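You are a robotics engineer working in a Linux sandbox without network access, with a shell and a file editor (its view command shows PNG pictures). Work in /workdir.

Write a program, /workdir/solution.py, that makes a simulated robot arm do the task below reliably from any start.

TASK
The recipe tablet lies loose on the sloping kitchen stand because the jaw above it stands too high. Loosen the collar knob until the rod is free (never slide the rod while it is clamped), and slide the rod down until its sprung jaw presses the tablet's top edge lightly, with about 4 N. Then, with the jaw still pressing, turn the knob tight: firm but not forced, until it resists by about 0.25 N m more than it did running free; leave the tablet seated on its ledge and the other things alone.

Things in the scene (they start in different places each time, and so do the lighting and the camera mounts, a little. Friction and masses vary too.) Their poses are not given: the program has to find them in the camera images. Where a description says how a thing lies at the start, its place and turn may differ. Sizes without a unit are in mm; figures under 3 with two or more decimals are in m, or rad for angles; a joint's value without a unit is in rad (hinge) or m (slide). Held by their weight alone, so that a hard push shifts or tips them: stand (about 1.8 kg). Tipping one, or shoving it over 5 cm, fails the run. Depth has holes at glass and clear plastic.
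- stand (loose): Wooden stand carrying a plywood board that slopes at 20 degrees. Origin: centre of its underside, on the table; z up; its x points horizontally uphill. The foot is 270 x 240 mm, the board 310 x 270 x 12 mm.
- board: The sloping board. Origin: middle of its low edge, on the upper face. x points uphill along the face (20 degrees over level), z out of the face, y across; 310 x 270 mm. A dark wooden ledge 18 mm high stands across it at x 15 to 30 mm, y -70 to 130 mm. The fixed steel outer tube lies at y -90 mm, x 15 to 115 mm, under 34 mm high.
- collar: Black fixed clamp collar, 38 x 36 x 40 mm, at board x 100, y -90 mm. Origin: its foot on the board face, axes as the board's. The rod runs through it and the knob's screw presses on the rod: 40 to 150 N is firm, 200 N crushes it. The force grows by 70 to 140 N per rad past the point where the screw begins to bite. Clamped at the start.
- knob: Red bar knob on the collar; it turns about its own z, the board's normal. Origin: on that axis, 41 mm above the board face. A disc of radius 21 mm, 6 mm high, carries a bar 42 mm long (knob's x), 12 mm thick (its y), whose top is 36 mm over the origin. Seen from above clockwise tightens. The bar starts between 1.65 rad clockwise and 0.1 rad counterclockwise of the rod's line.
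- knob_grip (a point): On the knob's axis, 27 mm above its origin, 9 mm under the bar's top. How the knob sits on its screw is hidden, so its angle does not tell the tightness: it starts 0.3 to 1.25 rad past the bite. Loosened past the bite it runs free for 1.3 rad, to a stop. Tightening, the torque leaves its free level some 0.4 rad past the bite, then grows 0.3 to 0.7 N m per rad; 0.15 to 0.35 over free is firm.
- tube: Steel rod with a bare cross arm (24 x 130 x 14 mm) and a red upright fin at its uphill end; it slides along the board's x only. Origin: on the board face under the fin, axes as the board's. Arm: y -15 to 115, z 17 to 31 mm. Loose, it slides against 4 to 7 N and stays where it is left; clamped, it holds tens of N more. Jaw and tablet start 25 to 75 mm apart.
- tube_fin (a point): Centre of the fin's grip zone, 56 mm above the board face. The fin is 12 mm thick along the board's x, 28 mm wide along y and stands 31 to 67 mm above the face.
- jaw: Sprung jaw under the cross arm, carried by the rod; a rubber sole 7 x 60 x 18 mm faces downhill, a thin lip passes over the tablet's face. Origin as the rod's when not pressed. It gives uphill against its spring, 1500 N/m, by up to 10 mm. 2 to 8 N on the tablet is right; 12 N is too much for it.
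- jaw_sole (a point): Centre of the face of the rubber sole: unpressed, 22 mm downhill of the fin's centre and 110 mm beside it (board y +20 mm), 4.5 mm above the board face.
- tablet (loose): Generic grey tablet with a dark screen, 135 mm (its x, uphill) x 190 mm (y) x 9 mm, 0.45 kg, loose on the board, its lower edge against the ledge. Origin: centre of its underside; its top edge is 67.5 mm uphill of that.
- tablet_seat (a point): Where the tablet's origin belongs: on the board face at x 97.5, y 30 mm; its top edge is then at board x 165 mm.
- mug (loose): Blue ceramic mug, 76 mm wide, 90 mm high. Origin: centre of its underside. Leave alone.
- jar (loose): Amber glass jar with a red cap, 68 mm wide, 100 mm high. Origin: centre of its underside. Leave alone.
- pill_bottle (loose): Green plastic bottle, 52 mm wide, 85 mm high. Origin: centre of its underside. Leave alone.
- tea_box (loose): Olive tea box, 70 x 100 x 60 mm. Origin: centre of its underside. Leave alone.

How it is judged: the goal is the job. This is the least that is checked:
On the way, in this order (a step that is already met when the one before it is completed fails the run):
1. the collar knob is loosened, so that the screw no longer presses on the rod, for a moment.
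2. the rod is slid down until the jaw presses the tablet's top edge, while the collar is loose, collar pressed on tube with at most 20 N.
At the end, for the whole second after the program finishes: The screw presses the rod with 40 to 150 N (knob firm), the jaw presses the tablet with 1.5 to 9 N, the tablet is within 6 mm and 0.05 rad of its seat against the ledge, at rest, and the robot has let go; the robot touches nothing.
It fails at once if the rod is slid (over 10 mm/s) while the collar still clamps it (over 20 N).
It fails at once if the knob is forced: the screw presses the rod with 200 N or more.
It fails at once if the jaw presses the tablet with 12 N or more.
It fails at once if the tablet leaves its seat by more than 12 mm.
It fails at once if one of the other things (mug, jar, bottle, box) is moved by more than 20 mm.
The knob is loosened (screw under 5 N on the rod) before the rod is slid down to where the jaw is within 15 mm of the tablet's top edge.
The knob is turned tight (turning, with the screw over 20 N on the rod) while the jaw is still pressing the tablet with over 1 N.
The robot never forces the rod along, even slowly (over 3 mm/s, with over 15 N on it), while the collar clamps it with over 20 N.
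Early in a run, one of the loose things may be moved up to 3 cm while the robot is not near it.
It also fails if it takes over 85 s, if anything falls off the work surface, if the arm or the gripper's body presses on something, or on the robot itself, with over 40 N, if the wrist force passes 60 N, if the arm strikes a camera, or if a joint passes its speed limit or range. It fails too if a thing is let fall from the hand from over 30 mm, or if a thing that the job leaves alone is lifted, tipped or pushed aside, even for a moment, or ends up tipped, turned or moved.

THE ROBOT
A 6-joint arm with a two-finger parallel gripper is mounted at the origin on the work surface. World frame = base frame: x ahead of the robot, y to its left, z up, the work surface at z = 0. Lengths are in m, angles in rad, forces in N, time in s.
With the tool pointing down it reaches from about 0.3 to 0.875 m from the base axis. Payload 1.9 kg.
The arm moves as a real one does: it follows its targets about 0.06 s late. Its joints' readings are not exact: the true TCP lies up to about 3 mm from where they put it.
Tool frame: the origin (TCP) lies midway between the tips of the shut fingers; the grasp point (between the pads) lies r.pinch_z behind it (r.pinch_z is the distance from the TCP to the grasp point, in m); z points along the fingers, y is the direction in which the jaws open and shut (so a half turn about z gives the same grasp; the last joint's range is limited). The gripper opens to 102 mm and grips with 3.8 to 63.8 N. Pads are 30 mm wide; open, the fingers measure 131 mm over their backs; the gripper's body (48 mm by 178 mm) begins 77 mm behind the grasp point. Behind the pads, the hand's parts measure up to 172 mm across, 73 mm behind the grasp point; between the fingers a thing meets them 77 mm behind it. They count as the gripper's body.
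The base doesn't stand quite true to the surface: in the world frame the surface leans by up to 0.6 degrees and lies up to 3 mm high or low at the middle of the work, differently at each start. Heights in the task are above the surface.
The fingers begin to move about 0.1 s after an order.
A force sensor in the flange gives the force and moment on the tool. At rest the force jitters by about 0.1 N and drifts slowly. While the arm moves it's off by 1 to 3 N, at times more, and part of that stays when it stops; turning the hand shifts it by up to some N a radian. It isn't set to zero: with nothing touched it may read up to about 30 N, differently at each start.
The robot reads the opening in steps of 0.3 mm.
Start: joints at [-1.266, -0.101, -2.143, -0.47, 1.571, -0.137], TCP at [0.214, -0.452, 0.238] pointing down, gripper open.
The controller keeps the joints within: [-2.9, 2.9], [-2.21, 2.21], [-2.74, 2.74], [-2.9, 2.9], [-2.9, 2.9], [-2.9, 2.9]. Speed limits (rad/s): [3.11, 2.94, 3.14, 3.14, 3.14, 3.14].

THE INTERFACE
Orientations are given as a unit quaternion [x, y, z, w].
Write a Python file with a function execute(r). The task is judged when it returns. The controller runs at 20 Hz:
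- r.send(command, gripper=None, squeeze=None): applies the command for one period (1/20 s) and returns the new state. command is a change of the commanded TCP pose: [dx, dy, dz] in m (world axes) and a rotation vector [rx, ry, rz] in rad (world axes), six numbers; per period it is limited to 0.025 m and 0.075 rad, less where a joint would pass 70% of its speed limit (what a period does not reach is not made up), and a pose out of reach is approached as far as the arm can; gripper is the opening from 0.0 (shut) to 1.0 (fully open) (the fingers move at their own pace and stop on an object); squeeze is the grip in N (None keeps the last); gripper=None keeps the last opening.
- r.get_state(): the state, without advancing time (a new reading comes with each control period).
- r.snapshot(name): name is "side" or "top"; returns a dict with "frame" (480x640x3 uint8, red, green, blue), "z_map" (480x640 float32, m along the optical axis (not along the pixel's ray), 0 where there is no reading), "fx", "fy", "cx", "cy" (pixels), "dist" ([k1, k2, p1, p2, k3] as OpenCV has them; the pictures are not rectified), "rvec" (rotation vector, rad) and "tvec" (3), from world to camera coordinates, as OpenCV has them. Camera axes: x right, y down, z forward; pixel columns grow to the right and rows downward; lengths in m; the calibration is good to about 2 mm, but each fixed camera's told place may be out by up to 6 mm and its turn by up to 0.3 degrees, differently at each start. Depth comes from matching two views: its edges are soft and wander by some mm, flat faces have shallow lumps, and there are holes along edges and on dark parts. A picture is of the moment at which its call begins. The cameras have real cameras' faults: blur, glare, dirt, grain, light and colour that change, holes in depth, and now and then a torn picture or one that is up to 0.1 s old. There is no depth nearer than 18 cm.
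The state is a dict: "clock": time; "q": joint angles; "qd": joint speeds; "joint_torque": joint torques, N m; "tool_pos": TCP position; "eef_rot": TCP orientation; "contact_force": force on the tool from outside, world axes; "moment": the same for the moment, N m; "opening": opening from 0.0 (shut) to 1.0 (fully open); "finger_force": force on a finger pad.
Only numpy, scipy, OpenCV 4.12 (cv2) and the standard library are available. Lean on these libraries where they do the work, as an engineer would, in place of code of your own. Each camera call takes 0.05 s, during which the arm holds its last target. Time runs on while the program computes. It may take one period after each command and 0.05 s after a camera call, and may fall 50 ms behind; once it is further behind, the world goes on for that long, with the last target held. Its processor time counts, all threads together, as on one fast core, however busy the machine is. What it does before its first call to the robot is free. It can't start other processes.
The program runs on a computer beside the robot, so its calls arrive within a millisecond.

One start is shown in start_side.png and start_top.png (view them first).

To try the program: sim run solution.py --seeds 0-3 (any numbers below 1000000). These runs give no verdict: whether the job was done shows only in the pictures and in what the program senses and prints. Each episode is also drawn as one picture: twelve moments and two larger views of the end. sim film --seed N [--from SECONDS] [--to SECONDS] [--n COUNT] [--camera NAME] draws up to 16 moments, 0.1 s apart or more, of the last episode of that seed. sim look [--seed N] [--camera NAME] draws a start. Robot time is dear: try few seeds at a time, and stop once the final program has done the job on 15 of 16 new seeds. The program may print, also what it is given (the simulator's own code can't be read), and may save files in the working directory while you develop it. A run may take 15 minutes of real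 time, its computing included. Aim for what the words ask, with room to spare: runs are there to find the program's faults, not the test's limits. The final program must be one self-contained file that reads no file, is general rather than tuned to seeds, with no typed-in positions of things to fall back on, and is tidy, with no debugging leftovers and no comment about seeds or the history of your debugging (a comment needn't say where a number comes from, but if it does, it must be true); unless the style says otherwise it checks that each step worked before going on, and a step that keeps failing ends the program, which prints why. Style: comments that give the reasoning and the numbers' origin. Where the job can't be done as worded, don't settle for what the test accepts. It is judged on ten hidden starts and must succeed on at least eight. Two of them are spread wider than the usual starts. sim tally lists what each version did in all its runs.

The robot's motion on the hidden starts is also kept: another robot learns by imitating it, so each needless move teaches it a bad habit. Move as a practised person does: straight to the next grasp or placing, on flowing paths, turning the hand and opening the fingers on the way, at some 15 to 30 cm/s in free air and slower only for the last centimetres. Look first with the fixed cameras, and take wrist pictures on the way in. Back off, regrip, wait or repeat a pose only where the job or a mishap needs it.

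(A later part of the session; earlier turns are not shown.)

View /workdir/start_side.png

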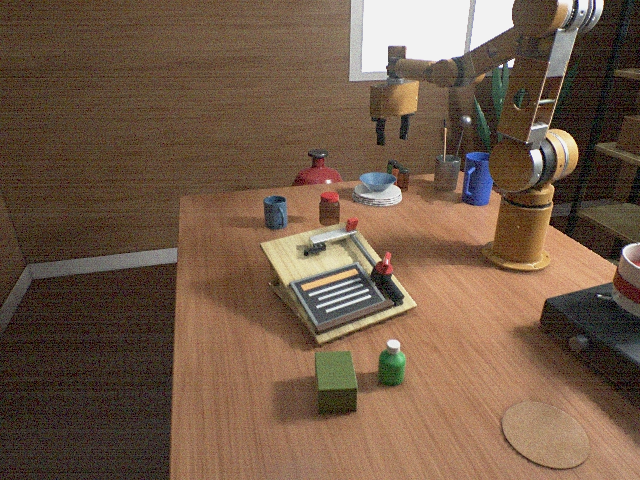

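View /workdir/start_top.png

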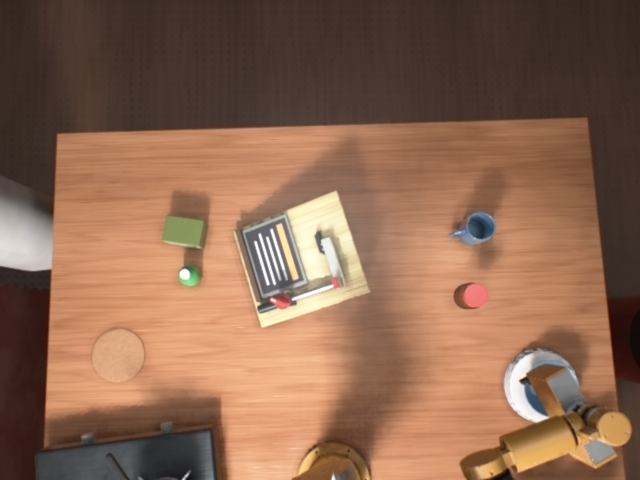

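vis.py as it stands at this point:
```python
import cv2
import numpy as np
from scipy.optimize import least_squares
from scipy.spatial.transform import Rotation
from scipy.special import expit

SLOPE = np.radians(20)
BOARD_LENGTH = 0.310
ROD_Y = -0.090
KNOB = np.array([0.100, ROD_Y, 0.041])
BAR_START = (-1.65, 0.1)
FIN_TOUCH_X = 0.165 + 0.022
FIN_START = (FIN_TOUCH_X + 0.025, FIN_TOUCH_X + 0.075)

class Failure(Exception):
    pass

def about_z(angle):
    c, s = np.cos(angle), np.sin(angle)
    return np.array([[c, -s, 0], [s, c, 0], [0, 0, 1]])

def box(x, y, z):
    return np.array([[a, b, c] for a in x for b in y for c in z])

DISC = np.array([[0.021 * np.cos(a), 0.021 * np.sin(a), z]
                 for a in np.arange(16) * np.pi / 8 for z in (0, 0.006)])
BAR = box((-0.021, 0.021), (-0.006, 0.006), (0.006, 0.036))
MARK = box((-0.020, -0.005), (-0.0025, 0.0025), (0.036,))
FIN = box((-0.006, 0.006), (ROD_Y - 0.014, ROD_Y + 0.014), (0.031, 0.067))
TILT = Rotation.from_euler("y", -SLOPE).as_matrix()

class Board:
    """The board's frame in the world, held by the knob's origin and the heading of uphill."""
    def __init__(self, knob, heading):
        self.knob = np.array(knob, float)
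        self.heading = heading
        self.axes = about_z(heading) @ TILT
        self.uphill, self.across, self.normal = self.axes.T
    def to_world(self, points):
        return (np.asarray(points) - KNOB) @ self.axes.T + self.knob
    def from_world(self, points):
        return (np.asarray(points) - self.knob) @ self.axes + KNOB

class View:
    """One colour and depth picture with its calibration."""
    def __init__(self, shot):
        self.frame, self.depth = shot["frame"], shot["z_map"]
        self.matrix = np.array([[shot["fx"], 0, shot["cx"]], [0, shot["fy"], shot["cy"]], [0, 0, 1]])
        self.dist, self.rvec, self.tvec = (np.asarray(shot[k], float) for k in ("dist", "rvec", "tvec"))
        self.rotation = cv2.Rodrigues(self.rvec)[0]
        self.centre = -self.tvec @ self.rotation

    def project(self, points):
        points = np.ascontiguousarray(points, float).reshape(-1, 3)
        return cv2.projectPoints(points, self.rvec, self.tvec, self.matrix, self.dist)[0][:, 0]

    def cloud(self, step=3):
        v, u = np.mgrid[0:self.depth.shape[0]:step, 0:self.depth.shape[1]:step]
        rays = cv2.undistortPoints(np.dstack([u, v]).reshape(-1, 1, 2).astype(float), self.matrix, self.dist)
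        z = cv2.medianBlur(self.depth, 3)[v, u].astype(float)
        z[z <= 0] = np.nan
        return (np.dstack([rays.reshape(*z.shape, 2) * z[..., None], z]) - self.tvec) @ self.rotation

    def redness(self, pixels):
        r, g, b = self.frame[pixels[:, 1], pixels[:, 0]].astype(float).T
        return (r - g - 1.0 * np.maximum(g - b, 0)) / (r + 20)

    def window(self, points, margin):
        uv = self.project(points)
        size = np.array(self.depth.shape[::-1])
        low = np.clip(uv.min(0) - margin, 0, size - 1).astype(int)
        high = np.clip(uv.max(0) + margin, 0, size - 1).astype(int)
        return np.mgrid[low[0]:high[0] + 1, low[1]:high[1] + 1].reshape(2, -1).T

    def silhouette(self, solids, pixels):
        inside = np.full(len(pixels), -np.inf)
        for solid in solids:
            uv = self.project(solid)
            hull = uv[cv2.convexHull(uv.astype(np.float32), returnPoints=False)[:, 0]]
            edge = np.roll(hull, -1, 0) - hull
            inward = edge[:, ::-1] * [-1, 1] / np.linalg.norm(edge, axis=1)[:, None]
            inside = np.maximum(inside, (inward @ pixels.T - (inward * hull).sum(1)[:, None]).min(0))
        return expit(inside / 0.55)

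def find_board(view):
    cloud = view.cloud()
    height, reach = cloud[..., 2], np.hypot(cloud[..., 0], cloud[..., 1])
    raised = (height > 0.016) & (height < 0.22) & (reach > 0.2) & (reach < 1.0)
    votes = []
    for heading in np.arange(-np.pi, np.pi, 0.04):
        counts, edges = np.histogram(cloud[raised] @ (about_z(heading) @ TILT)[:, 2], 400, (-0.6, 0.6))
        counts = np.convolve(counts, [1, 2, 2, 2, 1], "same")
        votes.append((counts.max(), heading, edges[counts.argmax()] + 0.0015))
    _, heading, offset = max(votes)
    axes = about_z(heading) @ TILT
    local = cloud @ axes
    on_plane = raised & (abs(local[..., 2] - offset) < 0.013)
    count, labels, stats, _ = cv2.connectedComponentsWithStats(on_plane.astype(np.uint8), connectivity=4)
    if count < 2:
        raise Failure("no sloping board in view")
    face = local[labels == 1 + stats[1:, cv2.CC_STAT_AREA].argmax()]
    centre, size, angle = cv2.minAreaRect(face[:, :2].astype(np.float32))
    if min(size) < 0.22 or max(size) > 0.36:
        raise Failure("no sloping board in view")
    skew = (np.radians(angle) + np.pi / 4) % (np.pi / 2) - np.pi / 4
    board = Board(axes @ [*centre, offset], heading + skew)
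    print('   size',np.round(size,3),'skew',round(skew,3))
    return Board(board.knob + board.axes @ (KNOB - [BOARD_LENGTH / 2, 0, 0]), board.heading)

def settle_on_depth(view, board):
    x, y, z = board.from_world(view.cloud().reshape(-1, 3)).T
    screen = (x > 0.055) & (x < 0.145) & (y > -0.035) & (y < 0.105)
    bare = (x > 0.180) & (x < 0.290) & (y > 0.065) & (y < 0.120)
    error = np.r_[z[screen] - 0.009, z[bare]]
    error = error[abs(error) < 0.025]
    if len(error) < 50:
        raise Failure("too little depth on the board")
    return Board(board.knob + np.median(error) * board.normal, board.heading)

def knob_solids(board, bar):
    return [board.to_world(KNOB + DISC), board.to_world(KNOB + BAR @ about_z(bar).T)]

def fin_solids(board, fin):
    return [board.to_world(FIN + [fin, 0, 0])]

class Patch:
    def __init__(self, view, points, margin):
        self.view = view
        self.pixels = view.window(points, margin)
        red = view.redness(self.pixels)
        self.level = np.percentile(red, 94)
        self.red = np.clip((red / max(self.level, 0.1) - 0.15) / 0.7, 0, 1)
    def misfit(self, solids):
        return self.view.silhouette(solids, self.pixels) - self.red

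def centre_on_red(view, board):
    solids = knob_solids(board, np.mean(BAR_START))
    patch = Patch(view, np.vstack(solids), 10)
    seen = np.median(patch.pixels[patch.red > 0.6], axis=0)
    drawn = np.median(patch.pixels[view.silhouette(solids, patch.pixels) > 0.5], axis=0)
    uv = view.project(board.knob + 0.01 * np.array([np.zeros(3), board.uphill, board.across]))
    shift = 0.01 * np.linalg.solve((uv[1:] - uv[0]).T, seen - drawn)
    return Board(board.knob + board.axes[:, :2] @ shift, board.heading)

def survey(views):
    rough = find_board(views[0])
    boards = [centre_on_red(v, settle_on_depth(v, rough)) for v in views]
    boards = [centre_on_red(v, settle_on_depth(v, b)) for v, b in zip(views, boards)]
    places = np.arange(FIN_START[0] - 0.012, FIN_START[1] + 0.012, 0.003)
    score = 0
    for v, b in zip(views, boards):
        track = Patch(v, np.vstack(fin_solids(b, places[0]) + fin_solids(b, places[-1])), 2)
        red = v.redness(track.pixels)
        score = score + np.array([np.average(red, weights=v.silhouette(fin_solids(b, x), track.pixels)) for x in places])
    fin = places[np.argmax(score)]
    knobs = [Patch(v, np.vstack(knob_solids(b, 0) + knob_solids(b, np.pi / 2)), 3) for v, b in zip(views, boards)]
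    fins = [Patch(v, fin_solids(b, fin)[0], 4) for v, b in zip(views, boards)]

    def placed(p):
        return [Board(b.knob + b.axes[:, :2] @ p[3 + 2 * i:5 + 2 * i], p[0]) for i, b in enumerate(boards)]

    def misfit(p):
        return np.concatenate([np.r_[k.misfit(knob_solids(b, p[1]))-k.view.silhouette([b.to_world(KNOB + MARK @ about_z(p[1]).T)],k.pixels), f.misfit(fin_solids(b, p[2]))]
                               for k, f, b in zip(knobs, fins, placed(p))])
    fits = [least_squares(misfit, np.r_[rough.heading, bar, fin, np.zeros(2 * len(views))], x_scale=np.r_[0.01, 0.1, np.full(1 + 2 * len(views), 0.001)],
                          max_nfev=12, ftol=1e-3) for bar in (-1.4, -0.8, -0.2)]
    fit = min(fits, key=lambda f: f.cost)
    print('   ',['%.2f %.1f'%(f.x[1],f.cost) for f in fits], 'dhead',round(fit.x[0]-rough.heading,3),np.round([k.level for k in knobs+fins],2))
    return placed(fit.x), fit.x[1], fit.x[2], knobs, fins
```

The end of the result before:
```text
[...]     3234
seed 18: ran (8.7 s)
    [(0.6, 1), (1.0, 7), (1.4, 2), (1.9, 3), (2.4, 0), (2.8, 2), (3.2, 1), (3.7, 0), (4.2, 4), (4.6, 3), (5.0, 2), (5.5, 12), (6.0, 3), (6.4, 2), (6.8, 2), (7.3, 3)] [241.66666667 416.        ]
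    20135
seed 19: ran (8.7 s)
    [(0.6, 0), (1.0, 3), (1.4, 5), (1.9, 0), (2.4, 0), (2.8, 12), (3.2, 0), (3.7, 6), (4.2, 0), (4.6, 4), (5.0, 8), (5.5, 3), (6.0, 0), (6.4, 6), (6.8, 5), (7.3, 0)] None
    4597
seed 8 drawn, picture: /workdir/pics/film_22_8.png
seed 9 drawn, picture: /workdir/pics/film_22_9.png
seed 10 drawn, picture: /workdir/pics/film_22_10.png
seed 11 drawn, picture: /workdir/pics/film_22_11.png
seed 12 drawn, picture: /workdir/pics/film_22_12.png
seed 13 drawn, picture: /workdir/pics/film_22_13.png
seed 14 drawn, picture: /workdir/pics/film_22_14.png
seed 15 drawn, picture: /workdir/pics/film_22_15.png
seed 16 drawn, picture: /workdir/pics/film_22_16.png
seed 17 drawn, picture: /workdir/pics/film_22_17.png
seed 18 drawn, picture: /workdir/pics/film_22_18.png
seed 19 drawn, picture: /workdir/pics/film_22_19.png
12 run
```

```bash
cd /workdir; cat > solution.py <<'E'
"""Clamp the recipe tablet: loosen the knob, slide the jaw onto the tablet, tighten the knob.

The fixed cameras place the stand to some millimetres; touch does the rest. Units are m, rad, N
and s. Angles about the board's normal count counterclockwise from uphill, so positive loosens.
"""
import itertools

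import cv2
import numpy as np
from scipy.optimize import least_squares
from scipy.signal.windows import tukey
from scipy.spatial.transform import Rotation
from scipy.special import expit

PERIOD = 0.05
ATTEMPTS = 3

# Geometry in the board's frame, from the task's description.
SLOPE = np.radians(20)
BOARD_LENGTH = 0.310
ROD_Y = -0.090
KNOB = np.array([0.100, ROD_Y, 0.041])
KNOB_GRIP = KNOB + [0, 0, 0.027]
FIN_GRIP_Z = 0.056
TABLET_FACE = np.array([0.0975, 0.030, 0.009])
FIN_TOUCH_X = 0.165 + 0.022   # the tablet's top edge, plus the fin's distance from the jaw's sole
FIN_START = (FIN_TOUCH_X + 0.025, FIN_TOUCH_X + 0.075)
BAR_START = (-1.65, 0.1)
THICKNESS = 0.012             # of the knob's bar and of the fin alike

# The gripper.
FULL_OPENING = 0.102
CLEAR_OPENING = 0.044         # 16 mm to spare on each side; a camera may be out by about 10 mm
LIGHT_SQUEEZE = 3.8           # the least it can do: a lone finger must not shove the stand
KNOB_SQUEEZE = 40.0           # on 30 mm pads this holds about 1.2 N m, twice the knob's most
FIN_SQUEEZE = 15.0            # more than the hardest push, 7 N of friction and 4 N of spring

# The knob starts 0.3 to 1.25 rad past the bite and meets its stop 1.3 rad before the bite, so
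# every turn between 1.25 and 1.6 rad frees the rod and stays off the stop.
LOOSEN_TURN = 1.45
# Firm lies up to 0.4 + 0.25 / 0.3 rad past the bite: at most this far beyond the starting angle.
TIGHTEN_BEYOND = 0.93
FIRM_TORQUE = 0.25
JAW_FORCE = 4.0

# Motion.
TRAVEL_SPEED = 0.28
TURN_SPEED = 1.25             # under the controller's 1.5 rad/s, which leaves room for tilting
HOP = 0.045                   # bar and fin reach up to 23 mm between the fingers
WRIST_RANGE = 2.8             # the last joint stops at 2.9 rad
# Yield per period and N. Hand and stand together measured about 20 N/mm; with the arm's lag a
# gain of 4e-5 rang, so a third of it is used.
COMPLIANCE = 1.3e-5


class Failure(Exception):
    """A step did not work; the message says why."""


class Missed(Failure):
    """The fingers did not get round their target; another look and try may help."""


# ---------------------------------------------------------------------------------- geometry

def about_z(angle):
    c, s = np.cos(angle), np.sin(angle)
    return np.array([[c, -s, 0], [s, c, 0], [0, 0, 1]])


def corners(x, y, z):
    return np.array(list(itertools.product(x, y, z)))


PITCH = Rotation.from_euler("y", -SLOPE).as_matrix()
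DISC = np.array([[0.021 * np.cos(a), 0.021 * np.sin(a), z]
                 for a in np.arange(16) * np.pi / 8 for z in (0, 0.006)])
BAR = corners((-0.021, 0.021), (-0.006, 0.006), (0.006, 0.036))
# The pictures show a white line on one end of the bar's top; its size is read off them.
MARK = corners((-0.020, -0.005), (-0.0025, 0.0025), (0.036,))
FIN = corners((-0.006, 0.006), (ROD_Y - 0.014, ROD_Y + 0.014), (0.031, 0.067))


class Board:
    """The board's frame in the world, given by the knob's origin and the heading of uphill."""

    def __init__(self, knob, heading):
        self.knob, self.heading = np.array(knob, float), heading
        self.axes = about_z(heading) @ PITCH
        self.uphill, self.across, self.normal = self.axes.T

    def to_world(self, points):
        return (np.asarray(points) - KNOB) @ self.axes.T + self.knob

    def from_world(self, points):
        return (np.asarray(points) - self.knob) @ self.axes + KNOB

    def shifted(self, offset):
        """The same board, displaced along its own axes."""
        return Board(self.knob + self.axes @ offset, self.heading)

    def on_knob(self, points, bar):
        return self.to_world(KNOB + points @ about_z(bar).T)

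    def knob_solids(self, bar):
        return [self.on_knob(DISC, 0), self.on_knob(BAR, bar)]

    def fin_solids(self, x):
        return [self.to_world(FIN + [x, 0, 0])]


# ------------------------------------------------------------------------------------ vision

class View:
    """Colour and depth from one fixed camera. A median of three shots drops a torn one."""

    def __init__(self, r, name, count=3):
        shots = [r.snapshot(name) for _ in range(count)]
        self.frame, self.depth = (self.median([s[k] for s in shots]) for k in ("frame", "z_map"))
        s = shots[0]
        self.matrix = np.array([[s["fx"], 0, s["cx"]], [0, s["fy"], s["cy"]], [0, 0, 1]])
        self.dist, self.rvec, self.tvec = (np.array(s[k], float) for k in ("dist", "rvec", "tvec"))
        self.rotation = cv2.Rodrigues(self.rvec)[0]

    @staticmethod
    def median(images):
        """Of one or three images; far quicker than np.median, and the clock is running."""
        if len(images) == 1:
            return images[0]
        a, b, c = images
        return np.maximum(np.minimum(a, b), np.minimum(np.maximum(a, b), c))

    def project(self, points):
        points = np.ascontiguousarray(points, float).reshape(-1, 3)
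        return cv2.projectPoints(points, self.rvec, self.tvec, self.matrix, self.dist)[0][:, 0]

    def cloud(self):
        """World points of every third pixel, NaN where there is no depth."""
        v, u = np.mgrid[0:self.depth.shape[0]:3, 0:self.depth.shape[1]:3]
        pixels = np.dstack([u, v]).reshape(-1, 1, 2).astype(float)
        rays = cv2.undistortPoints(pixels, self.matrix, self.dist).reshape(*u.shape, 2)
        z = cv2.medianBlur(self.depth, 3)[v, u].astype(float)
        z[z <= 0] = np.nan
        return (np.dstack([rays * z[..., None], z]) - self.tvec) @ self.rotation


class RedPatch:
    """How red the pixels round some solids are, to be compared with a drawn silhouette."""

    def __init__(self, view, solids, margin):
        self.view = view
        uv = view.project(np.vstack(solids))
        last = np.array(view.depth.shape[::-1]) - 1
        low, high = np.clip([uv.min(0) - margin, uv.max(0) + margin], 0, last).astype(int)
        self.pixels = np.mgrid[low[0]:high[0] + 1, low[1]:high[1] + 1].reshape(2, -1).T
        red, green, blue = view.frame[self.pixels[:, 1], self.pixels[:, 0]].astype(float).T
        # Wood is reddish too, but unlike the red parts it has more green than blue.
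        self.redness = (red - green - np.maximum(green - blue, 0)) / (red + 20)
        # Scaling by the patch's own reddest pixels takes out the light and the glare.
        level = max(np.percentile(self.redness, 94), 0.1)
        self.seen = np.clip((self.redness / level - 0.15) / 0.7, 0, 1)

    def drawn(self, solids):
        """The silhouette of convex solids, with edges about as soft as the cameras' blur."""
        inside = np.full(len(self.pixels), -np.inf)
        for solid in solids:
            uv = self.view.project(solid)
            hull = uv[cv2.convexHull(uv.astype(np.float32), returnPoints=False)[:, 0]]
            edges = np.roll(hull, -1, 0) - hull
            inward = edges[:, ::-1] * [-1, 1] / np.linalg.norm(edges, axis=1)[:, None]
            inside = np.maximum(inside, (self.pixels @ inward.T - (inward * hull).sum(1)).min(1))
        return expit(inside / 0.55)


def find_board(cloud):
    """A rough pose from the top camera: the one large face within reach that has the slope."""
    height, reach = cloud[..., 2], np.hypot(cloud[..., 0], cloud[..., 1])
    raised = (height > 0.016) & (height < 0.22) & (reach > 0.2) & (reach < 1.0)
    points, votes = cloud[raised], []
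    for heading in np.arange(-np.pi, np.pi, 0.04):
        counts, edges = np.histogram(points @ about_z(heading) @ PITCH[:, 2], 400, (-0.6, 0.6))
        counts = np.convolve(counts, [1, 2, 2, 2, 1], "same")
        votes.append((counts.max(), heading, edges[counts.argmax():][:2].mean()))
    _, heading, offset = max(votes)
    axes = about_z(heading) @ PITCH
    local = cloud @ axes
    # The band is wide enough to hold both the bare board and the 9 mm tablet.
    band = (raised & (abs(local[..., 2] - offset) < 0.013)).astype(np.uint8)
    count, labels, stats, _ = cv2.connectedComponentsWithStats(band, connectivity=4)
    if count < 2:
        raise Failure("no sloping face in the top view")
    face = local[labels == 1 + stats[1:, cv2.CC_STAT_AREA].argmax()]
    centre, size, angle = cv2.minAreaRect(face[:, :2].astype(np.float32))
    if min(size) < 0.22 or max(size) > 0.36:
        raise Failure("the sloping face in the top view is not the board's size")
    # The outline gives the heading better than the slope does, but only within a quarter turn.
    skew = (np.radians(angle) + np.pi / 4) % (np.pi / 2) - np.pi / 4
    return Board(axes @ [*centre, offset], heading + skew).shifted(KNOB - [BOARD_LENGTH / 2, 0, 0])


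def settle_on_depth(cloud, board):
    """Raise or lower the board to the depth seen on the tablet and on the bare upper corner."""
    x, y, z = board.from_world(cloud.reshape(-1, 3)).T
    screen = (x > 0.055) & (x < 0.145) & (y > -0.035) & (y < 0.105)
    bare = (x > 0.180) & (x < 0.290) & (y > 0.065) & (y < 0.120)
    error = np.r_[z[screen] - TABLET_FACE[2], z[bare]]
    error = error[abs(error) < 0.025]
    if len(error) < 50:
        raise Failure("too little depth on the board")
    return board.shifted([0, 0, np.median(error)])


def centre_on_knob(view, board):
    """Slide the board in its plane until the knob lies on the red blob near its expected place."""
    solids = board.knob_solids(np.mean(BAR_START))
    patch = RedPatch(view, solids, 10)
    if (patch.seen > 0.6).sum() < 40:
        raise Failure("no red knob where the board should have it")
    miss = (np.median(patch.pixels[patch.seen > 0.6], axis=0)
            - np.median(patch.pixels[patch.drawn(solids) > 0.5], axis=0))
    uv = view.project(board.knob + 0.01 * np.array([np.zeros(3), board.uphill, board.across]))
    return board.shifted([*0.01 * np.linalg.solve((uv[1:] - uv[0]).T, miss), 0])


def find_fin(views, boards):
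    """The reddest place along the rod's travel. Both views vote, so the jar's cap cannot win."""
    places = np.arange(FIN_START[0] - 0.015, FIN_START[1] + 0.015, 0.003)
    score = np.zeros(len(places))
    for view, board in zip(views, boards):
        track = RedPatch(view, board.fin_solids(places[0]) + board.fin_solids(places[-1]), 2)
        score += [np.average(track.redness, weights=track.drawn(board.fin_solids(x))) for x in places]
    return places[score.argmax()]


def survey(top, side):
    """The board as each camera places it, the bar's angle and the fin's x.

    Depth is too soft for parts this small, so they are fitted by their red silhouettes. Heading,
    bar and fin are shared; each camera keeps its own position, as each has its own error.
    """
    views = (top, side)
    clouds = [view.cloud() for view in views]
    boards = [find_board(clouds[0])] * 2
    for _ in range(2):
        boards = [centre_on_knob(v, settle_on_depth(c, b)) for v, c, b in zip(views, clouds, boards)]
    fin = find_fin(views, boards)
    knobs = [RedPatch(v, b.knob_solids(0) + b.knob_solids(np.pi / 2), 3) for v, b in zip(views, boards)]
    fins = [RedPatch(v, b.fin_solids(fin), 5) for v, b in zip(views, boards)]

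    def placed(p):
        return [Board(b.shifted([*xy, 0]).knob, p[0]) for b, xy in zip(boards, p[3:].reshape(2, 2))]

    def misfit(p):
        parts = []
        for k, f, b in zip(knobs, fins, placed(p)):
            parts.append(k.drawn(b.knob_solids(p[1])) - k.drawn([b.on_knob(MARK, p[1])]) - k.seen)
            parts.append(f.drawn(b.fin_solids(p[2])) - f.seen)
        return np.concatenate(parts)

    # Mirrored bars look much alike, so the fit starts from three angles across the range.
    fits = [least_squares(misfit, [boards[0].heading, bar, fin, 0, 0, 0, 0], ftol=3e-4, max_nfev=14,
                          x_scale=[0.01, 0.1] + [0.001] * 5) for bar in (-1.4, -0.8, -0.2)]
    best = min(fits, key=lambda fit: fit.cost)
    boards, bar, fin = placed(best.x), best.x[1], best.x[2]
    unexplained = 2 * best.cost / sum((patch.seen ** 2).sum() for patch in knobs + fins)
    if unexplained > 0.3 or not BAR_START[0] - 0.3 < bar < BAR_START[1] + 0.3:
        raise Failure("knob and fin do not match their pictures")
    if np.linalg.norm(boards[0].knob - boards[1].knob) > 0.025:
        raise Failure("the two cameras disagree on the knob's place")
    return boards, bar, fin


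class Scene:
    """Where the board is, how the bar stands on it and how far up the fin is."""

    CELL = 0.002   # side of a cell in the rectified pictures, about one camera pixel

    def __init__(self, r):
        self.r = r
        for attempt in range(1, ATTEMPTS + 1):
            top, side = View(r, "top"), View(r, "side")
            try:
                boards, self.bar, self.fin = survey(top, side)
                break
            except Failure:
                if attempt == ATTEMPTS:
                    raise
        # The cameras' errors are independent, so the mean beats either.
        self.board = Board(np.mean([b.knob for b in boards], axis=0), boards[0].heading)
        self.side_board = boards[1]
        self.template = self.rectified(side, self.side_board, 36, 46)

    def rectified(self, view, board, rows, columns):
        """The tablet's plane seen square on, so many cells each way from its centre.

        Only fine contrast is kept, which the arm's shadow hardly changes.
        """
        ends = corners((-rows, rows), (-columns, columns), (0,))
        uv = view.project(board.to_world(TABLET_FACE + ends * self.CELL))
        warp = cv2.getPerspectiveTransform(np.float32(uv), np.float32(ends[:, 1::-1] + [columns, rows]))
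        grey = cv2.cvtColor(view.frame, cv2.COLOR_RGB2GRAY)
        flat = np.log(cv2.warpPerspective(grey, warp, (2 * columns + 1, 2 * rows + 1)) + np.float32(15))
        return cv2.GaussianBlur(flat, (0, 0), 1.2) - cv2.GaussianBlur(flat, (0, 0), 6)

    def stand_motion(self, shots):
        """The stand's (shift, turn) since it was last placed, or None if the tablet is hidden.

        The arm covers the top view, so the tablet's screen is tracked from the side.
        """
        view, old = View(self.r, "side", shots), self.side_board
        half = np.array(self.template.shape) // 2
        best = (0.5, None, None)
        for turn in (0, -0.08, 0.08, -0.16, 0.16):
            centre = old.to_world(TABLET_FACE)
            board = Board(centre + about_z(turn) @ (old.knob - centre), old.heading + turn)
            picture = self.rectified(view, board, *(half + 28))
            _, score, _, corner = cv2.minMaxLoc(cv2.matchTemplate(picture, self.template, cv2.TM_CCOEFF_NORMED))
            if score > best[0]:
                best = (score, board, picture, corner)
        if best[1] is None:
            return None
        _, board, picture, corner = best
        try:
            warp = cv2.findTransformECC(self.template, picture, np.float32(np.c_[np.eye(2), corner]),
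                                        cv2.MOTION_AFFINE, (cv2.TERM_CRITERIA_COUNT, 15, 0), None, 1)[1]
        except cv2.error:
            return None
        # The stand slides on the table, so each end of the tablet keeps its height: it now lies
        # where its ray meets that height.
        ends = np.array([[-half[1], 0], [half[1], 0]])
        found = (ends + half[::-1]) @ warp[:, :2].T + warp[:, 2] - (half[::-1] + 28)
        before, seen = (b.to_world(TABLET_FACE + np.c_[cells[:, ::-1], [0, 0]] * self.CELL)
                        for b, cells in ((old, ends), (board, found)))
        eye = -view.tvec @ view.rotation
        after = eye + (seen - eye) * ((before - eye) / (seen - eye))[:, 2:]
        turn = np.angle(complex(*(after[1] - after[0])[:2]) / complex(*(before[1] - before[0])[:2]))
        return after.mean(0) + about_z(turn) @ (old.knob - before.mean(0)) - old.knob, turn

    def stand_has_moved(self):
        """One quick shot on the way in. Touch copes with anything under 4 mm."""
        motion = self.stand_motion(shots=1)
        return motion is not None and np.linalg.norm(motion[0]) > 0.004

    def follow_stand(self):
        motion = self.stand_motion(shots=3)
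        if motion is not None:
            self.board, self.side_board = (Board(b.knob + motion[0], b.heading + motion[1])
                                           for b in (self.board, self.side_board))


# --------------------------------------------------------------------------------------- arm

class ForceSensor:
    """Takes the sensor's offset out of its readings.

    In free air the readings follow a constant in the world, a constant in the tool and, for the
    moment, an unbalanced weight. Turning the knob changes them by some 6 N and 0.1 N m, too much
    beside 0.25 N m, so the offset is learnt from all the readings taken while the hand travels.
    """

    # Expected size of each term: the force's two constants, the moment's two, the weight's moment.
    PRIOR = np.repeat([30, 5, 0.2, 0.3, 0.3, 2.0], [3, 3, 3, 3, 2, 1])
    # Allowed error of a reading; wider than the jitter, since neighbours share their errors.
    NOISE = np.repeat([2.0, 0.04], 3)

    def __init__(self):
        self.samples = []
        self.terms, self.residue = np.zeros(15), np.zeros(6)

    @staticmethod
    def split(state):
        tool = Rotation.from_quat(state["eef_rot"]).as_matrix()
        model = np.zeros((6, 15))
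        model[:3, :6] = model[3:, 6:12] = np.c_[np.eye(3), tool]
        model[3:, 12:] = np.cross([0, 0, 1], tool.T).T
        return model, np.r_[state["contact_force"], state["moment"]]

    def learn(self, state):
        self.samples.append(self.split(state))

    def fit(self):
        """Refit the offset, and make the latest free readings average zero."""
        models, readings = map(np.array, zip(*self.samples))
        rows = (models / self.NOISE[:, None]).reshape(-1, 15)
        self.terms = np.linalg.solve(rows.T @ rows + np.diag(self.PRIOR ** -2.0),
                                     rows.T @ (readings / self.NOISE).ravel())
        self.residue = (readings[-4:] - models[-4:] @ self.terms).mean(0)

    def read(self, state):
        model, reading = self.split(state)
        return np.split(reading - model @ self.terms - self.residue, 2)


def stroke(duration, ramp):
    """Shares of a move for each period: speed rises and falls smoothly over `ramp` seconds."""
    shares = tukey(int(np.ceil(duration / PERIOD)) + 1, min(1, 2 * ramp / duration))[1:-1]
    return shares / shares.sum()


class Arm:
    """Keeps the commanded pose as seven numbers: position, tilt (a rotation vector) and yaw.

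    The yaw is never wrapped, so a move turns the way the last joint has room for.
    """

    def __init__(self, r):
        self.r, self.state = r, r.get_state()
        self.rotation = Rotation.from_quat(self.state["eef_rot"])
        tool_x = self.rotation.apply([1, 0, 0])
        self.pose = np.r_[self.state["tool_pos"], 0, 0, 0, np.arctan2(tool_x[1], tool_x[0])]
        self.wrist_zero = self.state["q"][5] - self.wrist_turn(self.pose)
        self.sensor = ForceSensor()
        self.sensor.learn(self.state)
        self.sensor.fit()
        self.force, self.moment = np.zeros(3), np.zeros(3)

    @staticmethod
    def orientation(pose):
        return Rotation.from_rotvec(pose[3:6]) * Rotation.from_euler("xz", [np.pi, pose[6]])

    def wrist_turn(self, pose):
        """The last joint makes up the difference between the arm's bearing and the hand's yaw.

        The bearing is that of the wrist, about 0.23 m behind the TCP as judged from joint readings.
        """
        wrist = pose[:3] - self.orientation(pose).apply([0, 0, 0.23])
        return np.arctan2(wrist[1], wrist[0]) - pose[6]

    def last_joint(self, pose):
        return self.wrist_zero + self.wrist_turn(pose)

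    def grasp_pose(self, board, point, angle):
        """Fingers square to the board, pads on `point`, their width along the given angle."""
        tcp = board.to_world(point) - self.r.pinch_z * board.normal
        return np.r_[tcp, -SLOPE * board.across, board.heading + angle]

    @property
    def gap(self):
        return self.state["opening"] * FULL_OPENING

    def step(self, shift=(0, 0, 0), tilt=(0, 0, 0), turn=0.0, gap=None, squeeze=None):
        self.pose = self.pose + np.r_[shift, tilt, turn]
        rotation = self.orientation(self.pose)
        command = np.r_[shift, (rotation * self.rotation.inv()).as_rotvec()]
        self.rotation = rotation
        self.state = self.r.send(command, None if gap is None else gap / FULL_OPENING, squeeze)
        self.force, self.moment = self.sensor.read(self.state)
        # At full speed the arm's lag alone makes about 25 mm.
        if np.linalg.norm(self.state["tool_pos"] - self.pose[:3]) > 0.05:
            raise Failure("the arm does not follow its commands")

    def comply(self, shift=(0, 0, 0), **orders):
        """One period while holding something, giving way to the force on the hand."""
        self.step(shift + np.clip(COMPLIANCE * self.force, -3e-4, 3e-4), **orders)
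        if np.linalg.norm(self.force) > 35:
            raise Failure("the hand is jammed against the stand")

    def travel(self, goal, normal, lift, drop, disturbed=None):
        """Rise, cross over while turning, and come down on `goal`, blended into one arc.

        `disturbed` is asked once, late, while there is still room to stop above the target.
        """
        up, down = np.r_[lift * normal, np.zeros(4)], np.r_[-drop * normal, np.zeros(4)]
        over = goal - self.pose - up - down
        crossing = stroke(0.45 + max(np.linalg.norm(over[:3]) / TRAVEL_SPEED, abs(over[6]) / TURN_SPEED, 0.4), 0.45)
        rising, sinking = stroke(0.5, 0.25), stroke(0.45 + 4 * drop, 1)
        # Each stroke starts before the last has ended, yet the fingers are clear of bar and fin
        # whenever they move sideways or turn by more than a hair.
        cross_at = 4 if lift else 0
        sink_at = cross_at + len(crossing) - 7
        path = np.zeros((sink_at + len(sinking), 7))
        for at, shares, move in ((0, rising, up), (cross_at, crossing, over), (sink_at, sinking, down)):
            path[at:at + len(shares)] += np.outer(shares, move)
        for i, move in enumerate(path):
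            self.step(move[:3], move[3:6], move[6], gap=CLEAR_OPENING)
            height = (self.pose[:3] - goal[:3]) @ normal
            if i >= sink_at and self.force @ normal > 12:
                raise Missed("the fingers struck something on the way down")
            self.sensor.learn(self.state)
            if i <= sink_at:
                self.sensor.fit()
            elif disturbed and height < 0.06:
                if disturbed():
                    raise Missed("the stand has been moved")
                disturbed = None

    def rise(self, normal, height):
        for share in stroke(0.4 + 3 * height, 1):
            self.step(share * height * normal)

    def pinch(self, squeeze):
        """Shut the fingers on a 12 mm part, and zero the force sensor just before they touch."""
        for _ in range(2):   # the fingers start 0.1 s after the order
            self.step(gap=0, squeeze=squeeze)
            self.sensor.learn(self.state)
        self.sensor.fit()
        for i in range(20):
            before = self.gap
            self.step()
            if i >= 2 and before - self.gap < 0.001:
                break
        if self.gap < THICKNESS - 0.004:
            raise Missed("the fingers shut on nothing")

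    def check_grip(self):
        if abs(self.gap - THICKNESS) > 0.002:
            raise Missed(f"the fingers stopped {self.gap * 1000:.0f} mm apart, not on the 12 mm part")

    def release(self):
        for _ in range(20):
            self.step(gap=CLEAR_OPENING)
            if self.gap > CLEAR_OPENING - 0.012:
                return
        raise Failure("the fingers do not open")


# --------------------------------------------------------------------------------------- job

class Job:
    def __init__(self, r):
        self.scene = Scene(r)
        self.arm = Arm(r)
        self.lift = 0.0           # nothing to lift clear of until the first grip
        self.eccentricity = 0.0   # of the knob's axis from the TCP, along the bar
        self.plan_half_turns()

    def plan_half_turns(self):
        """Choose for each of the three grips which way round the hand goes.

        The last joint must have room for the whole turn that follows; of the choices that give
        it that, the one with the least turning in between is taken.
        """
        arm, board, bar = self.arm, self.scene.board, self.scene.bar
        loose, fin = bar + LOOSEN_TURN, [self.scene.fin, ROD_Y, FIN_GRIP_Z]
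        grips = [((KNOB_GRIP, bar), (KNOB_GRIP, loose)),
                 ((fin, np.pi / 2), ([FIN_TOUCH_X, ROD_Y, FIN_GRIP_Z], np.pi / 2)),
                 ((KNOB_GRIP, loose), (KNOB_GRIP, bar - TIGHTEN_BEYOND))]
        spans = np.array([[arm.last_joint(arm.grasp_pose(board, *end)) for end in grip] for grip in grips])

        def cost(halves):
            joint = spans - np.pi * np.array(halves)[:, None]
            swings = abs(joint[:, 0] - [arm.state["q"][5], *joint[:2, 1]])
            # The first swing counts less: it is made during the long way to the stand.
            return swings @ [0.5, 1, 1] + 1000 * np.maximum(abs(joint) - WRIST_RANGE, 0).sum()

        halves = min(itertools.product(range(-2, 3), repeat=3), key=cost)
        self.loosen_half, self.fin_half, self.tighten_half = np.pi * np.array(halves)

    def grasp(self, point, angle, close, first=False):
        """Go to a grip and close on it; after a miss, back off, look again and retry."""
        arm, scene = self.arm, self.scene
        for attempt in range(1, ATTEMPTS + 1):
            goal, normal = arm.grasp_pose(scene.board, point, angle), scene.board.normal
            # The first way in comes over the fin, so it stays higher. It also takes a last look,
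            # since the stand may have been moved since the survey.
            arriving = first and attempt == 1
            try:
                arm.travel(goal, normal, self.lift, 0.085 if arriving else HOP,
                           scene.stand_has_moved if arriving else None)
                close()
                self.lift = HOP
                return
            except Missed as miss:
                print(f"grip {attempt} missed: {miss}")
                arm.release()
                arm.rise(normal, max(0.06 - (arm.pose[:3] - goal[:3]) @ normal, 0))
                if attempt == ATTEMPTS:
                    raise
                self.lift = 0.0
                scene.follow_stand()

    def close_on_knob(self):
        """Touch the bar lightly, centre the hand on it, and only then squeeze."""
        arm = self.arm
        arm.pinch(LIGHT_SQUEEZE)
        jaws = arm.rotation.apply([0, 1, 0])
        # A lone finger on the bar shows by its force; half the excess gap is then the offset.
        if abs(arm.force @ jaws) > LIGHT_SQUEEZE:
            offset = np.sign(arm.force @ jaws) * max(arm.gap - THICKNESS, 0) / 2
            for share in stroke(0.2 + 25 * abs(offset), 1):
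                arm.comply(share * offset * jaws)
        for squeeze in np.geomspace(LIGHT_SQUEEZE, KNOB_SQUEEZE, 6)[1:]:
            arm.comply(squeeze=squeeze)
        arm.check_grip()

    def turn_knob(self, angle):
        """Turn for one period about the knob's axis; returns the torque against the turn.

        Closing the fingers centres the hand across the bar but not along it. That error shows as
        a sideways force once the knob turns, and the pivot is moved until the force is gone.
        """
        arm, normal = self.arm, self.scene.board.normal
        sideways = np.cross(normal, arm.rotation.apply([1, 0, 0]))
        # The integral term of the compliance: an eighth of its gain, fading out at low speeds.
        self.eccentricity -= COMPLIANCE / 8 * (arm.force @ sideways) * angle / (angle ** 2 + 0.02 ** 2)
        self.eccentricity = np.clip(self.eccentricity, -0.012, 0.012)
        arm.comply(-self.eccentricity * angle * sideways, turn=angle)
        self.scene.bar += angle
        if abs(arm.gap - THICKNESS) > 0.003:
            raise Failure("the knob slipped in the fingers")
        return -np.sign(angle) * (arm.moment @ normal)

    def wrist_has_room(self, direction):
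        return -direction * self.arm.state["q"][5] < 2.85

    def loosen(self, turn, first):
        arm, scene = self.arm, self.scene
        # The squeeze lines the bar up with the pads. Coming in a little counterclockwise makes
        # an error in the seen angle loosen the knob rather than force it.
        lead = 0.06 if first else 0.0
        scene.bar += lead
        self.grasp(KNOB_GRIP, scene.bar + self.loosen_half, self.close_on_knob, first)
        self.eccentricity, torques, start = 0.0, [], scene.bar
        for share in stroke(0.6 + turn / 0.95, 0.6):
            torques.append(self.turn_knob(share * (turn - lead)))
            # While loosening the torque only falls; a rise is the knob's stop.
            at_stop = len(torques) > 12 and torques[-1] > np.median(torques[-10:]) + 0.12
            if at_stop or not self.wrist_has_room(+1):
                break
        for _ in range(2):
            arm.comply()
        # The hand has now felt where the axis is, in the arm's own coordinates.
        axis = arm.pose[:3] + arm.rotation.apply([self.eccentricity, 0, -arm.r.pinch_z])
        scene.board = scene.board.shifted(scene.board.from_world(axis) - KNOB_GRIP)
        arm.release()
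        print(f"knob loosened by {scene.bar - start + lead:.2f} rad")

    def close_on_fin(self):
        self.arm.pinch(FIN_SQUEEZE)
        self.arm.check_grip()

    def slide(self):
        """Slide the rod until the jaw presses; returns False if the collar still holds it.

        The push is the rod's friction, unknown but steady, plus the jaw's spring. The friction is
        read over a stretch 4 to 12 mm back, which the 2.7 mm of spring travel never reaches.
        """
        arm, scene = self.arm, self.scene
        self.grasp([scene.fin, ROD_Y, FIN_GRIP_Z], np.pi / 2 + self.fin_half, self.close_on_fin)
        board = scene.board
        start, speed, places, pushes = scene.fin, 0.0, [], []

        def advance(distance):
            """Firm along the rod, yielding across it."""
            across = arm.force - (arm.force @ board.uphill) * board.uphill
            arm.step(COMPLIANCE * across - distance * board.uphill)
            scene.fin -= distance
            places.append(scene.fin)
            pushes.append(arm.force @ board.uphill)

        def jaw_force():
            back = np.array(places) - scene.fin
            sliding = np.array(pushes)[(back > 0.004) & (back < 0.012)]
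            return np.mean(pushes[-2:]) - np.median(sliding) if start - scene.fin > 0.012 else 0.0

        while True:
            # Start gently in case the rod is still held, and creep from 4 mm before the tablet.
            gap = scene.fin - FIN_TOUCH_X
            speed = min(speed + 0.004, 0.06, max(3 * (gap - 0.002), 0.006))
            advance(speed * PERIOD)
            # A loose rod takes 7 N at most, and it must not be pushed with 15 N while clamped.
            if gap > 0.010 and np.mean(pushes[-2:]) > 11:
                arm.release()
                return False
            if gap < -0.009 or pushes[-1] > 16:
                raise Failure("the jaw was not felt to meet the tablet where it should")
            # The arm's lag adds about 0.8 N after the stop. The reading at rest decides.
            if jaw_force() > JAW_FORCE - 0.8:
                for _ in range(4):
                    advance(0.0)
                pressed, speed = jaw_force(), 0.0
                if pressed > JAW_FORCE - 1 and gap < 0.008:
                    break
        arm.release()
        print(f"rod slid {(start - scene.fin) * 1000:.0f} mm, jaw presses with {pressed:.1f} N")
        return True

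    def tighten(self):
        arm, scene = self.arm, self.scene
        self.grasp(KNOB_GRIP, scene.bar + self.tighten_half, self.close_on_knob)
        self.eccentricity, start = 0.0, scene.bar
        speed, excess, torques, free = 0.0, 0.0, [], []
        # The lag adds about 0.02 N m after the stop.
        while excess < FIRM_TORQUE - 0.02 and self.wrist_has_room(-1):
            turned = start - scene.bar
            if turned > 1.3 + 1.6:   # the whole free run, and more than firm can lie past the bite
                raise Failure("the knob turns on without getting firm")
            speed = min(speed + 0.1, np.interp(excess, [0.04, 0.2], [0.9, 0.3]))
            torques.append(self.turn_knob(-speed * PERIOD))
            # Loosening left at least 0.2 rad to the bite, and the torque stays flat 0.4 rad more.
            if 0.08 < turned < 0.5:
                free.append(torques[-1])
            if free:
                excess = np.mean(torques[-2:]) - np.median(free)
        for _ in range(3):
            arm.comply()
        excess = arm.moment @ scene.board.normal - np.median(free)
        arm.release()
        if not 0.15 < excess < 0.35:
            raise Failure(f"the knob ended {excess:.2f} N m over free, which is not firm")
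        print(f"knob tightened by {start - scene.bar:.2f} rad to {excess:.2f} N m over free")

    def run(self):
        self.loosen(LOOSEN_TURN, first=True)
        if not self.slide():
            print("the rod is still held; loosening further")
            self.loosen(0.5, first=False)
            if not self.slide():
                raise Failure("the rod does not come free")
        self.tighten()


def execute(r):
    job = None
    try:
        job = Job(r)
        job.run()
    except Failure as failure:
        print(f"stopped: {failure}")
        if job is None:
            return
        job.arm.release()
    job.arm.rise(job.scene.board.normal, 0.07)
E
cat > dev_tail.py <<'E'

import pickle,sys
_step=Arm.step; LOG=[]; JOB=[]
def step(self,*a,**k):
    try: _step(self,*a,**k)
    finally:
        f=sys._getframe(1); names=[]
        while f: names.append(f.f_code.co_name); f=f.f_back
        tag=next((n for n in names if n in('travel','pinch','close_on_knob','release','rise','loosen','slide','tighten')),'')
        LOG.append(dict(self.state,raw=np.r_[self.state['contact_force'],self.state['moment']],contact_force=self.force,moment=self.moment,cp=self.pose[:3],cR=self.rotation.as_quat(),tag=tag,q6=self.last_joint(self.pose),ecc=JOB[0].eccentricity if JOB else 0))
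Arm.step=step
_ji=Job.__init__
def ji(self,r):
    _ji(self,r); JOB.append(self); s=self.scene; self.first=(s.board,s.bar,s.fin)
    print('knob',s.board.knob.round(3),'head %.2f bar %.2f fin %.3f'%(s.board.heading,s.bar,s.fin),'camdiff',(2e3*(s.side_board.knob-s.board.knob)).round(1),'halves',np.round([self.loosen_half,self.fin_half,self.tighten_half]))
Job.__init__=ji
_sm=Scene.stand_motion
def sm(self,shots):
    m=_sm(self,shots); print('  motion',None if m is None else ((m[0]*1e3).round(1),round(m[1],3))); return m
Scene.stand_motion=sm
_ex=execute
def execute(r):
    LOG.clear(); JOB.clear()
    _ex(r)
    if not JOB: return
    j=JOB[0]; b,bar,fin=j.first; t=r.get_state()['clock']
    for i in range(4): j.arm.step()
    print('  end t %.1f zero err M %.3f F'%(t,np.mean([l['moment'] for l in LOG[-4:]],0)@b.normal),(j.arm.force@b.axes).round(1),'touch shift',((j.scene.board.knob-b.knob)@b.axes*1e3).round(1),'fin end %.1f'%(j.scene.fin*1e3),'q6',np.round([min(l['q'][5] for l in LOG),max(l['q'][5] for l in LOG),LOG[-1]['q6']-LOG[-1]['q'][5]],2))
    j.scene.stand_motion(3)
    for s in stroke(1.2,.5): j.arm.step(s*np.array([-0.05,-0.2,0.15]))
    for i in range(3): j.arm.step()
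    end=[r.snapshot('side') for i in range(3)]
    pickle.dump(dict(log=LOG,knob=b.knob,heading=b.heading,bar=bar,fin=fin,end=end,side=j.scene.side_board.knob,endbar=j.scene.bar,endfin=j.scene.fin),open('/workdir/data/r_%d.pkl'%round(-b.heading*1000),'wb')); print('  file r_%d'%round(-b.heading*1000))
E
cat > tv2.py <<'E'
import pickle,glob,time
import solution as S, numpy as np
class R:
    def __init__(s,d): s.d=d
    def snapshot(s,n): return s.d[n]
_ls=S.least_squares; F=[]
def ls(*a,**k): f=_ls(*a,**k); F.append('%.2f/%.0f'%(f.x[1],f.cost)); return f
S.least_squares=ls
for fn in sorted(glob.glob('data/w_*.pkl')):
    d=pickle.load(open(fn,'rb')); r=R(d); F.clear(); t=time.process_time(); s=S.Scene(r); t=time.process_time()-t
    r.d={'side':d['side2'],'top':d['top2']}; t2=time.process_time(); m=s.stand_motion(1); t2=time.process_time()-t2
    f=list(F); s2=S.Scene(r)
    print(fn,s.board.knob.round(3),'h %.3f bar %.2f %.2f fin %.4f'%(s.board.heading,s.bar,s2.bar,s.fin),(2e3*(s.side_board.knob-s.board.knob)).round(1),f,'t %.2f %.3f'%(t,t2),(m[0]*1e3).round(1),round(m[1],3))
E
OMP_NUM_THREADS=1 python3 tv2.py
```

```text
data/w_14610.pkl [ 0.571 -0.017  0.091] h -1.361 bar -0.81 -0.80 fin 0.2125 [ -4.2  -4.4 -15.1] ['-0.81/28', '-0.81/28', '-0.81/28'] t 0.26 0.018 [0.3 0.1 0. ] 0.0
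data/w_1474.pkl [0.495 0.139 0.094] h -1.374 bar -0.95 -0.95 fin 0.2179 [-3.2 -3.7  7. ] ['-0.95/18', '-0.93/18', '-0.93/18'] t 0.24 0.015 [ 0.1  0.1 -0. ] -0.0
data/w_18617.pkl [0.541 0.263 0.096] h -1.799 bar -0.77 -0.77 fin 0.2584 [ 2.6 -3.3  1.8] ['-0.78/31', '-0.78/31', '-0.77/31'] t 0.28 0.014 [ 0.2 -0.1  0. ] 0.0
data/w_20135.pkl [0.547 0.162 0.093] h -1.867 bar -1.18 -1.30 fin 0.2367 [-3.2  3.5 -2.2] ['-1.34/27', '-1.18/27', '-0.49/42'] t 0.32 0.014 [ 0.1  0.  -0. ] 0.0
data/w_26831.pkl [0.563 0.081 0.093] h -1.889 bar -0.07 -0.06 fin 0.2364 [-1.3 -0.5 -3.3] ['-1.53/53', '-0.07/15', '-0.07/15'] t 0.22 0.014 [ 0.4 -0.1  0. ] -0.0
data/w_28748.pkl [0.432 0.046 0.098] h -1.678 bar -0.66 -0.67 fin 0.2152 [ 7.5  1.2 -5.6] ['-0.67/24', '-0.67/24', '-0.66/24'] t 0.23 0.015 [ 0.3 -0.  -0. ] -0.0
data/w_28842.pkl [0.55  0.148 0.094] h -1.318 bar -0.53 -0.53 fin 0.2364 [ 6.  -9.2 -4.2] ['-0.53/26', '-0.53/26', '-0.53/26'] t 0.24 0.014 [ 0.2  0.1 -0. ] -0.0
data/w_31467.pkl [0.51  0.217 0.092] h -1.897 bar -0.70 -0.69 fin 0.2590 [16.5  3.3  5.1] ['-0.71/28', '-0.71/28', '-0.70/28'] t 0.26 0.015 [ 0.   0.2 -0. ] -0.0
data/w_3234.pkl [0.521 0.057 0.097] h -1.668 bar -1.38 -1.35 fin 0.2497 [ 5.4 -3.3  6.8] ['-1.38/33', '-1.34/33', '-0.31/56'] t 0.24 0.015 [-0.1 -0.2 -0. ] 0.002
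data/w_35531.pkl [0.478 0.15  0.097] h -1.735 bar -0.45 -0.45 fin 0.2601 [ -8.1 -12.3  -2.4] ['-0.45/17', '-0.45/17', '-0.45/17'] t 0.28 0.016 [ 0.2 -0.1 -0. ] 0.0
data/w_4597.pkl [0.51  0.193 0.093] h -1.876 bar -0.02 -0.02 fin 0.2281 [ 2.8 -4.5  3.8] ['-1.66/62', '-0.02/20', '-0.02/20'] t 0.27 0.015 [ 0.4 -0.1 -0. ] -0.001
data/w_59007.pkl [0.491 0.145 0.092] h -1.813 bar -0.04 -0.04 fin 0.2336 [4.6 0.5 8.9] ['-1.35/60', '-0.04/21', '-0.04/21'] t 0.23 0.015 [ 0.1  0.  -0. ] -0.0
```

```bash
cd /workdir; sed -i 's/boards\[1\].knob) > 0.025/boards[1].knob) > 0.035/' solution.py; cat solution.py dev_tail.py > dev.py; sim run dev.py --seeds 0-3
```

```text
seed 0: ran (22.13 s, 0.23 s of it while the program computed)
  peaks (forces smoothed over 0.04 s; joint_speed as a share of its limit): {'wrist_N': 9.7, 'joint_speed': 0.37}
  printed:
    knob [0.492 0.052 0.095] head -1.91 bar -0.00 fin 0.239 camdiff [ 1.1  0.6 -4.6] halves [0. 0. 3.]
      motion (array([-0.1, -0.1,  0. ]), np.float64(0.0))
    knob loosened by 1.45 rad
    rod slid 54 mm, jaw presses with 3.8 N
    knob tightened by 1.71 rad to 0.24 N m over free
      end t 19.0 zero err M 0.003 F [-0.4  0.1  0.9] touch shift [0.1 0.7 1.7] fin end 184.4 q6 [-2.53  2.03 -0.04]
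      motion (array([-0.4, -0.2,  0. ]), np.float64(0.003))
      file r_1905
seed 1: ran (21.63 s, 0.23 s of it while the program computed)
  peaks (forces smoothed over 0.04 s; joint_speed as a share of its limit): {'wrist_N': 12.59, 'joint_speed': 0.35}
  printed:
    knob [0.46  0.035 0.094] head -1.26 bar -0.96 fin 0.240 camdiff [ 3.2 -9.8 -1.4] halves [3. 0. 3.]
      motion (array([ 0., -0., -0.]), np.float64(0.0))
    knob loosened by 1.45 rad
    rod slid 56 mm, jaw presses with 4.0 N
    knob tightened by 0.87 rad to 0.24 N m over free
      end t 18.5 zero err M -0.020 F [ 0.9 -0.2  0.3] touch shift [4.2 2.4 2.8] fin end 184.2 q6 [-2.28 -0.14  0.02]
      motion (array([-0.,  0., -0.]), np.float64(0.0))
      file r_1262
seed 2: ran (21.12 s, 0.28 s of it while the program computed)
  peaks (forces smoothed over 0.04 s; joint_speed as a share of its limit): {'wrist_N': 11.93, 'joint_speed': 0.54}
  printed:
    knob [0.552 0.047 0.094] head -1.86 bar -0.50 fin 0.225 camdiff [ 0.2  2.5 -7.7] halves [0. 0. 3.]
      motion (array([ 0.2, -0. , -0. ]), np.float64(-0.001))
    knob loosened by 1.45 rad
    rod slid 41 mm, jaw presses with 4.3 N
    knob tightened by 1.42 rad to 0.24 N m over free
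      end t 18.0 zero err M 0.015 F [-0.1  0.3  0.6] touch shift [ 2.9 -2.1  0.4] fin end 184.3 q6 [-2.1   2.47 -0.05]
      motion (array([ 0.2, -0.3,  0. ]), np.float64(0.001))
      file r_1863
seed 3: ran (21.49 s, 0.24 s of it while the program computed)
  peaks (forces smoothed over 0.04 s; joint_speed as a share of its limit): {'wrist_N': 9.21, 'joint_speed': 0.36}
  printed:
    knob [0.499 0.081 0.093] head -1.52 bar -1.17 fin 0.249 camdiff [ 0.4  5.7 -0.4] halves [3. 0. 3.]
      motion (array([ 0.2,  0.1, -0. ]), np.float64(-0.001))
    knob loosened by 1.45 rad
    rod slid 65 mm, jaw presses with 3.7 N
    knob tightened by 0.89 rad to 0.25 N m over free
      end t 18.4 zero err M 0.002 F [-0.3  0.4  0. ] touch shift [-2.5 -0.1  0.2] fin end 184.6 q6 [-1.7  -0.   -0.02]
      motion (array([0.3, 0.8, 0. ]), np.float64(-0.005))
      file r_1517
seed 0 drawn, picture: /workdir/pics/film_26_0.png
seed 1 drawn, picture: /workdir/pics/film_26_1.png
seed 2 drawn, picture: /workdir/pics/film_26_2.png
seed 3 drawn, picture: /workdir/pics/film_26_3.png
4 run
```

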